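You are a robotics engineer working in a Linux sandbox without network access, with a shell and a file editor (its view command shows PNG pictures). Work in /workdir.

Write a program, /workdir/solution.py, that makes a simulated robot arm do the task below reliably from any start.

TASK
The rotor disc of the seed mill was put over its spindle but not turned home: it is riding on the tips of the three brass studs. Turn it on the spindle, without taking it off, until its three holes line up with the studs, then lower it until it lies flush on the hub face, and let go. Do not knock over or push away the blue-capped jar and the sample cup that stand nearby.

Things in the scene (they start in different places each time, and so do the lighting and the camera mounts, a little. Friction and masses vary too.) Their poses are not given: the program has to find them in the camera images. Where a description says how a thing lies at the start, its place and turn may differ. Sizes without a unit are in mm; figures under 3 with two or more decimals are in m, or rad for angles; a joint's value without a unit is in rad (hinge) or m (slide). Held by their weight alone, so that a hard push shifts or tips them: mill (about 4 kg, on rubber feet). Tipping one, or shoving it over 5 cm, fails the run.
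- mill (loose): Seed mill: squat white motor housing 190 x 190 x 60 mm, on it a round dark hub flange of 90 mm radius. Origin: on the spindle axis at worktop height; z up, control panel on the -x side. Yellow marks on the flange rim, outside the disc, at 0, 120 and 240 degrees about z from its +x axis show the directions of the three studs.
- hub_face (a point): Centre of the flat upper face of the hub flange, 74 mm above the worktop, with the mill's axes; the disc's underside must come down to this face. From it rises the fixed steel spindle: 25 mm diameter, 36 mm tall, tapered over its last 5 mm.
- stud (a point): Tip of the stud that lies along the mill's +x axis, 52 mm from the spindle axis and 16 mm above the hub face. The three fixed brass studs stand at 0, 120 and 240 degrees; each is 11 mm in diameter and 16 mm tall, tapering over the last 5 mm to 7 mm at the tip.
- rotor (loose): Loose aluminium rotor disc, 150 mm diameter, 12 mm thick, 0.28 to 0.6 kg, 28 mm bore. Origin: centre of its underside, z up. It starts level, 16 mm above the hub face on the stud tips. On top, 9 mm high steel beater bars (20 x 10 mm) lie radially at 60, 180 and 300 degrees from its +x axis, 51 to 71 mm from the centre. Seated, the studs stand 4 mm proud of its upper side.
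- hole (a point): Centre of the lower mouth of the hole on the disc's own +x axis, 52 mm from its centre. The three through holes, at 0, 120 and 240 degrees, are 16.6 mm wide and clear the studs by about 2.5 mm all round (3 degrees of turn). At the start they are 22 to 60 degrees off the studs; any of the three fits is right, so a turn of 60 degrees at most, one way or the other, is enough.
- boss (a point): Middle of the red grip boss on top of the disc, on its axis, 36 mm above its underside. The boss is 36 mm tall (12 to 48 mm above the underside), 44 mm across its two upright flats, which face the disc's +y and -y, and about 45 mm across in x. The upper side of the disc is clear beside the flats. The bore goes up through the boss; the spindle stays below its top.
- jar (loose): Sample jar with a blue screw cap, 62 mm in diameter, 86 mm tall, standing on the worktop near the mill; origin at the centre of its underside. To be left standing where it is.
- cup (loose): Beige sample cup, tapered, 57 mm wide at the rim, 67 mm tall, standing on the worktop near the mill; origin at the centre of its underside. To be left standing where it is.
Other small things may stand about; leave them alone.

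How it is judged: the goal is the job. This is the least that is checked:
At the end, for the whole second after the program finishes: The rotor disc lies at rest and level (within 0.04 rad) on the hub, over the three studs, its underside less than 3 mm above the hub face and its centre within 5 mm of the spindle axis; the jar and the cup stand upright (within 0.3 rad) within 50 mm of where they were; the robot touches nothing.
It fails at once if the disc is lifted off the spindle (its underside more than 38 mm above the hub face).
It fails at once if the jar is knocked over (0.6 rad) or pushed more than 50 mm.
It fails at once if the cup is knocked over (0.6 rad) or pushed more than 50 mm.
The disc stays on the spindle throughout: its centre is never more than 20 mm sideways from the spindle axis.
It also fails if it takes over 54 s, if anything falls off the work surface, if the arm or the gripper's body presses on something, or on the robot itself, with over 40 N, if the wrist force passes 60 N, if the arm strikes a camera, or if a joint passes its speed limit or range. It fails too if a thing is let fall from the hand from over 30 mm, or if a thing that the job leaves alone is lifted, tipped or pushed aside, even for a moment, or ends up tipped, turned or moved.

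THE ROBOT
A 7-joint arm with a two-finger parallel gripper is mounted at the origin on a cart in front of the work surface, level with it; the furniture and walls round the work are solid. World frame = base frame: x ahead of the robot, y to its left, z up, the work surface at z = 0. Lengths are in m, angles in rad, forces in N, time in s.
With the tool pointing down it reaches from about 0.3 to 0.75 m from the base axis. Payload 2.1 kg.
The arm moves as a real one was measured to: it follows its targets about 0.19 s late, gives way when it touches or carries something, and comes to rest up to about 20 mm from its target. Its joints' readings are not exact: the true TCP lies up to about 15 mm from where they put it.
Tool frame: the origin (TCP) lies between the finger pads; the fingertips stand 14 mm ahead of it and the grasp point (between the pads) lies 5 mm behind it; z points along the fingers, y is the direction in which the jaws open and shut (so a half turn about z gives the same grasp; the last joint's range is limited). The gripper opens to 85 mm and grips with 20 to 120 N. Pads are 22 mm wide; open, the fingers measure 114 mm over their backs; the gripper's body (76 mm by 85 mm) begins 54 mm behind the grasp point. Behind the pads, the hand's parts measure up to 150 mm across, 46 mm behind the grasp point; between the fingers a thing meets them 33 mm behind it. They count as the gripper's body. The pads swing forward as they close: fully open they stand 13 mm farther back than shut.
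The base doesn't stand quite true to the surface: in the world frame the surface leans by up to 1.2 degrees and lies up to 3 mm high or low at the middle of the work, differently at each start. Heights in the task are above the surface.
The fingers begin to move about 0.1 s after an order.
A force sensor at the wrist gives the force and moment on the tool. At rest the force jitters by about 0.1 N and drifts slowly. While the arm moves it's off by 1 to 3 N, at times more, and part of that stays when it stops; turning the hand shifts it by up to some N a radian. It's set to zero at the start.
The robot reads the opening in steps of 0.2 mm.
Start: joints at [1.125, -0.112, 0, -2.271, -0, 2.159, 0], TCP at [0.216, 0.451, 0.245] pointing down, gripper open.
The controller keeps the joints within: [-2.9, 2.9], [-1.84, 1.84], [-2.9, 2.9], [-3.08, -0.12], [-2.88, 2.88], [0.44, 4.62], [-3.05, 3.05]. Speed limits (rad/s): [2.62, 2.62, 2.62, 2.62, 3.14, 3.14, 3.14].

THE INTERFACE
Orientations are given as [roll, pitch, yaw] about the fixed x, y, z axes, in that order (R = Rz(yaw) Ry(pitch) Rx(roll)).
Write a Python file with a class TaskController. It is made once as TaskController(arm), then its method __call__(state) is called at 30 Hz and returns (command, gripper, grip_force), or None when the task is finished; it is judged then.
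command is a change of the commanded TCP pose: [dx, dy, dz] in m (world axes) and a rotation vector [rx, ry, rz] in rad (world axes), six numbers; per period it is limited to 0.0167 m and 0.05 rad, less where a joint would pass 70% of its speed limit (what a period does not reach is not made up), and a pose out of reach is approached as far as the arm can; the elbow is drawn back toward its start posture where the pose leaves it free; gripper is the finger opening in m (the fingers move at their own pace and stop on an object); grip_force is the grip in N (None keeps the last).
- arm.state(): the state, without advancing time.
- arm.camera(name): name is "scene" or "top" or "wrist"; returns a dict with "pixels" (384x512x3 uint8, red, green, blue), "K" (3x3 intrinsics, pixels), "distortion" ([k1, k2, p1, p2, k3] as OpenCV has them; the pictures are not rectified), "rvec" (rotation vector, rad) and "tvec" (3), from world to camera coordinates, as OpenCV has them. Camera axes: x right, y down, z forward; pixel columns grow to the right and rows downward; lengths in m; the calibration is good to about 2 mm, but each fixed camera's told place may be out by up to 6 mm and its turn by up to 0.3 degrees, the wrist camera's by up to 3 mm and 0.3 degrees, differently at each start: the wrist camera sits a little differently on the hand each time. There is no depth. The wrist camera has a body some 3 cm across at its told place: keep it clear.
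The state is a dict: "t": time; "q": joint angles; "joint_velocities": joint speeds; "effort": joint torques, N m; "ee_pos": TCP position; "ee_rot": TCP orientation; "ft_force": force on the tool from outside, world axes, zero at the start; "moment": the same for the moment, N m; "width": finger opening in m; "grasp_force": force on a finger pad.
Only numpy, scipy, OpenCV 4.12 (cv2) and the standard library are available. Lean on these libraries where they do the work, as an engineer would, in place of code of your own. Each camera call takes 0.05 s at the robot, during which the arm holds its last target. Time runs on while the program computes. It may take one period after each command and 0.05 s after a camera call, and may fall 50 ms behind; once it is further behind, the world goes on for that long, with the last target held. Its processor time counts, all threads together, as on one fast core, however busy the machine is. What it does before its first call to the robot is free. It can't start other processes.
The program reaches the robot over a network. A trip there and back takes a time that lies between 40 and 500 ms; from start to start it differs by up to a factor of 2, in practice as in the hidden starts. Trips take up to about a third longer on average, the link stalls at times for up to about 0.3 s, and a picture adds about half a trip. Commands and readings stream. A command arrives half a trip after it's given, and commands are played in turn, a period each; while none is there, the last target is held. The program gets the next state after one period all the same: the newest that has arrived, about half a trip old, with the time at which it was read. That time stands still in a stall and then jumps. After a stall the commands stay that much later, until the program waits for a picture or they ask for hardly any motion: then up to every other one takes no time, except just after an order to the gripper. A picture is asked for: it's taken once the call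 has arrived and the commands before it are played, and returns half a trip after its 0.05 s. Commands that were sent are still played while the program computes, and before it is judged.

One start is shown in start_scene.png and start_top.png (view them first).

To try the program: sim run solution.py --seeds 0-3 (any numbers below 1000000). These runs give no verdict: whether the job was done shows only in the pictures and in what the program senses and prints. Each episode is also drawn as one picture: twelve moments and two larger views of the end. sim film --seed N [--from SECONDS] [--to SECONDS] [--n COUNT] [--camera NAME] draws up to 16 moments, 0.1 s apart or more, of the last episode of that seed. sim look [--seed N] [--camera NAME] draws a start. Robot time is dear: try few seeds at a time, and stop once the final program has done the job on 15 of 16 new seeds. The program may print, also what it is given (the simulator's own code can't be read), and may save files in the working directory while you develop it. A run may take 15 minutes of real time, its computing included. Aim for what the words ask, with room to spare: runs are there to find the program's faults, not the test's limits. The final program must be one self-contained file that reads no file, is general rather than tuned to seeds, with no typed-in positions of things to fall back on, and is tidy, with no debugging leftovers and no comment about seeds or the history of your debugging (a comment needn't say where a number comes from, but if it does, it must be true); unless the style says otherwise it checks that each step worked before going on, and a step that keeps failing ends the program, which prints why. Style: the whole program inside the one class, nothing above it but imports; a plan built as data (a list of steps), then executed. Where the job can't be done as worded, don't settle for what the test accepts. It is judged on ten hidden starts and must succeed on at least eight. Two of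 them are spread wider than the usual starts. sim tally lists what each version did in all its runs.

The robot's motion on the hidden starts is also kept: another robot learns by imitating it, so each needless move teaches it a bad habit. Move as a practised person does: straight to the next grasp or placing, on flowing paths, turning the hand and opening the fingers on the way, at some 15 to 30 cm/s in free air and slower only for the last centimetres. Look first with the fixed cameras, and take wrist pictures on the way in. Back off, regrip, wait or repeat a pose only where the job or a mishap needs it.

View /workdir/start_scene.png

View /workdir/start_top.png

```bash
cd /workdir; ls -la; sim --help; sim run --help; sim look --help; sim film --help; python3 -c "import sys,cv2,scipy,numpy;print(sys.version,cv2.__version__,scipy.__version__,numpy.__version__)"; nproc
```

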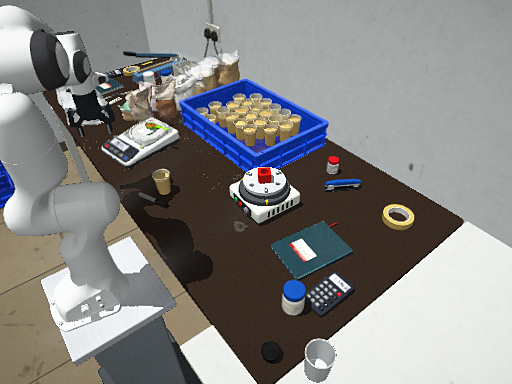

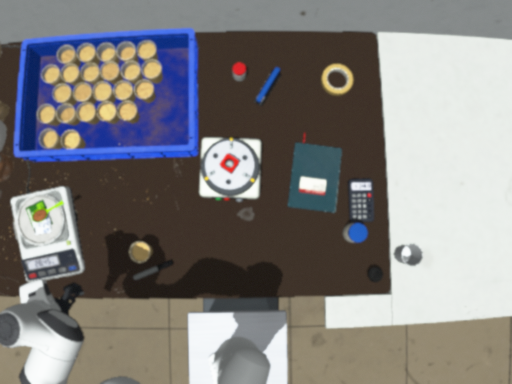

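```text
total 564
drwxr-xr-x  3 agent agent   4096 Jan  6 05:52 .
drwxr-xr-x 23 root  root    4096 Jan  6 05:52 ..
drwxr-xr-x  2 agent agent   4096 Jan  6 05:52 pics
-rw-r--r--  1 agent agent 327995 Jan  1  1970 start_scene.png
-rw-r--r--  1 agent agent 233370 Jan  1  1970 start_top.png
usage: sim [-h] {run,look,film,tally} ...

positional arguments:
  {run,look,film,tally}

options:
  -h, --help            show this help message and exit
usage: sim run [-h] [--seeds SEEDS] [--film] program

positional arguments:
  program

options:
  -h, --help     show this help message and exit
  --seeds SEEDS
  --film
usage: sim look [-h] [--seed SEED] [--camera CAMERA]

options:
  -h, --help       show this help message and exit
  --seed SEED
  --camera CAMERA
usage: sim film [-h] [--seed SEED] [--from START] [--to STOP] [--n N]
                [--camera CAMERA]

options:
  -h, --help       show this help message and exit
  --seed SEED
  --from START
  --to STOP
  --n N
  --camera CAMERA
3.13.15 (main, Aug  5 2026, 12:25:43) [GCC 15.3.0] 4.12.0 1.16.1 2.3.5
4
```

```bash
cd /workdir; mkdir -p dev data; cat > dev/probe0.py <<'E'
import numpy as np, pickle, time
class TaskController:
    def __init__(s, arm):
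        s.arm=arm
        d={}
        print(arm.state())
        for n in ("scene","top","wrist"):
            d[n]=arm.camera(n)
            print(n,{k:v for k,v in d[n].items() if k!='pixels'}, arm.state()['t'])
        d['state']=arm.state()
        pickle.dump(d,open('/workdir/data/p0_%d.pkl'%(time.time()*1000),'wb'))
    def __call__(s,st):
        return None
E
sim run dev/probe0.py --seeds 0-1; ls data pics; for s in 2 3 4 5; do sim look --seed $s; done
```

```text
seed 0: ran (2.23 s)
  peaks (forces smoothed over 0.04 s; joint_speed as a share of its limit): {'wrist_N': 0.04, 'joint_speed': 0.0}
  printed:
    {'t': 0.0, 'q': array([ 1.12499418e+00, -1.09195123e-01,  1.10054113e-05, -2.27680705e+00,
           -1.57694720e-07,  2.15876887e+00,  1.07732103e-05]), 'joint_velocities': array([-0.00129807, -0.0004252 , -0.00121747, -0.00019863,  0.00036012,
            0.00238713,  0.00030855]), 'effort': array([ -0.1575971 , -27.83461894,  -0.24751716,  23.75572581,
             0.65004624,   2.66068219,   0.05713744]), 'ee_pos': array([0.21437705, 0.44860485, 0.24136669]), 'ee_rot': array([3.14159123, 0.00884306, 1.12499443]), 'ft_force': array([0., 0., 0.]), 'moment': array([-0.00323992, -0.0020957 , -0.00487336]), 'grasp_force': 0.0, 'width': 0.08543999999999999}
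    scene {'K': array([[365.8064322 ,   0.        , 253.49157683],
           [  0.        , 365.8064322 , 199.47341079],
           [  0.        ,   0.        ,   1.        ]]), 'distortion': array([-0.05873862,  0.        ,  0.        ,  0.        ,  0.        ]), 'rvec': array([ 2.16652656, -0.73838385,  0.29967231]), 'tvec': array([-0.43473834,  0.25055179,  1.06721411])} 0.225
    top {'K': array([[430.21190862,   0.        , 254.73537381],
           [  0.        , 430.21190862, 192.20136384],
           [  0.        ,   0.        ,   1.        ]]), 'distortion': array([-0.15782016,  0.        ,  0.        ,  0.        ,  0.        ]), 'rvec': array([ 2.17274979, -2.16788199,  0.08851368]), 'tvec': array([-0.03247526,  0.53512314,  1.36925281])} 0.5333
    wrist {'K': array([[374.00936385,   0.        , 257.77628641],
           [  0.        , 374.00936385, 189.27873676],
           [  0.        ,   0.        ,   1.        ]]), 'distortion': array([0.00802417, 0.        , 0.        , 0.        , 0.        ]), 'rvec': array([-0.67276392, -2.97352228, -0.43086928]), 'tvec': array([-0.00683525, -0.51175614,  0.23476592])} 0.8417
seed 1: ran (2.24 s)
  peaks (forces smoothed over 0.04 s; joint_speed as a share of its limit): {'wrist_N': 0.04, 'joint_speed': 0.0}
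  printed:
    {'t': 0.0, 'q': array([ 1.12500125e+00, -1.09124397e-01,  1.37854222e-06, -2.27676620e+00,
            1.87329270e-06,  2.15879253e+00, -2.95680175e-06]), 'joint_velocities': array([-1.16091099e-03, -3.38033940e-05,  1.87705839e-03,  1.52666722e-03,
            1.18513022e-03,  6.76086511e-04,  3.36505679e-05]), 'effort': array([ -0.41682066, -27.3572805 ,  -0.52848523,  23.94078386,
             0.67191003,   2.70606437,   0.05613985]), 'ee_pos': array([0.21438501, 0.44861965, 0.24135192]), 'ee_rot': array([-3.14159123,  0.00884927,  1.12500454]), 'ft_force': array([0., 0., 0.]), 'moment': array([ 0.00480908, -0.01100294,  0.00325533]), 'grasp_force': 0.0, 'width': 0.08543999999999999}
    scene {'K': array([[365.8064322 ,   0.        , 253.49157683],
           [  0.        , 365.8064322 , 199.47341079],
           [  0.        ,   0.        ,   1.        ]]), 'distortion': array([-0.05873862,  0.        ,  0.        ,  0.        ,  0.        ]), 'rvec': array([ 2.18665331, -0.72917318,  0.31226068]), 'tvec': array([-0.4536599 ,  0.26873308,  1.04737446])} 0.2333
    top {'K': array([[430.21190862,   0.        , 254.73537381],
           [  0.        , 430.21190862, 192.20136384],
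           [  0.        ,   0.        ,   1.        ]]), 'distortion': array([-0.15782016,  0.        ,  0.        ,  0.        ,  0.        ]), 'rvec': array([ 2.17849915, -2.22030812,  0.06318128]), 'tvec': array([-0.039253  ,  0.50191002,  1.38231488])} 0.5417
    wrist {'K': array([[374.00936385,   0.        , 257.77628641],
           [  0.        , 374.00936385, 189.27873676],
           [  0.        ,   0.        ,   1.        ]]), 'distortion': array([0.00802417, 0.        , 0.        , 0.        , 0.        ]), 'rvec': array([-0.67276452, -2.97352699, -0.43085298]), 'tvec': array([-0.00683427, -0.5117665 ,  0.23475635])} 0.8583
2 run
data:
p0_1799214778948.pkl
p0_1799214779237.pkl

pics:
picture: /workdir/pics/look_1.png
picture: /workdir/pics/look_2.png
picture: /workdir/pics/look_3.png
picture: /workdir/pics/look_4.png
```

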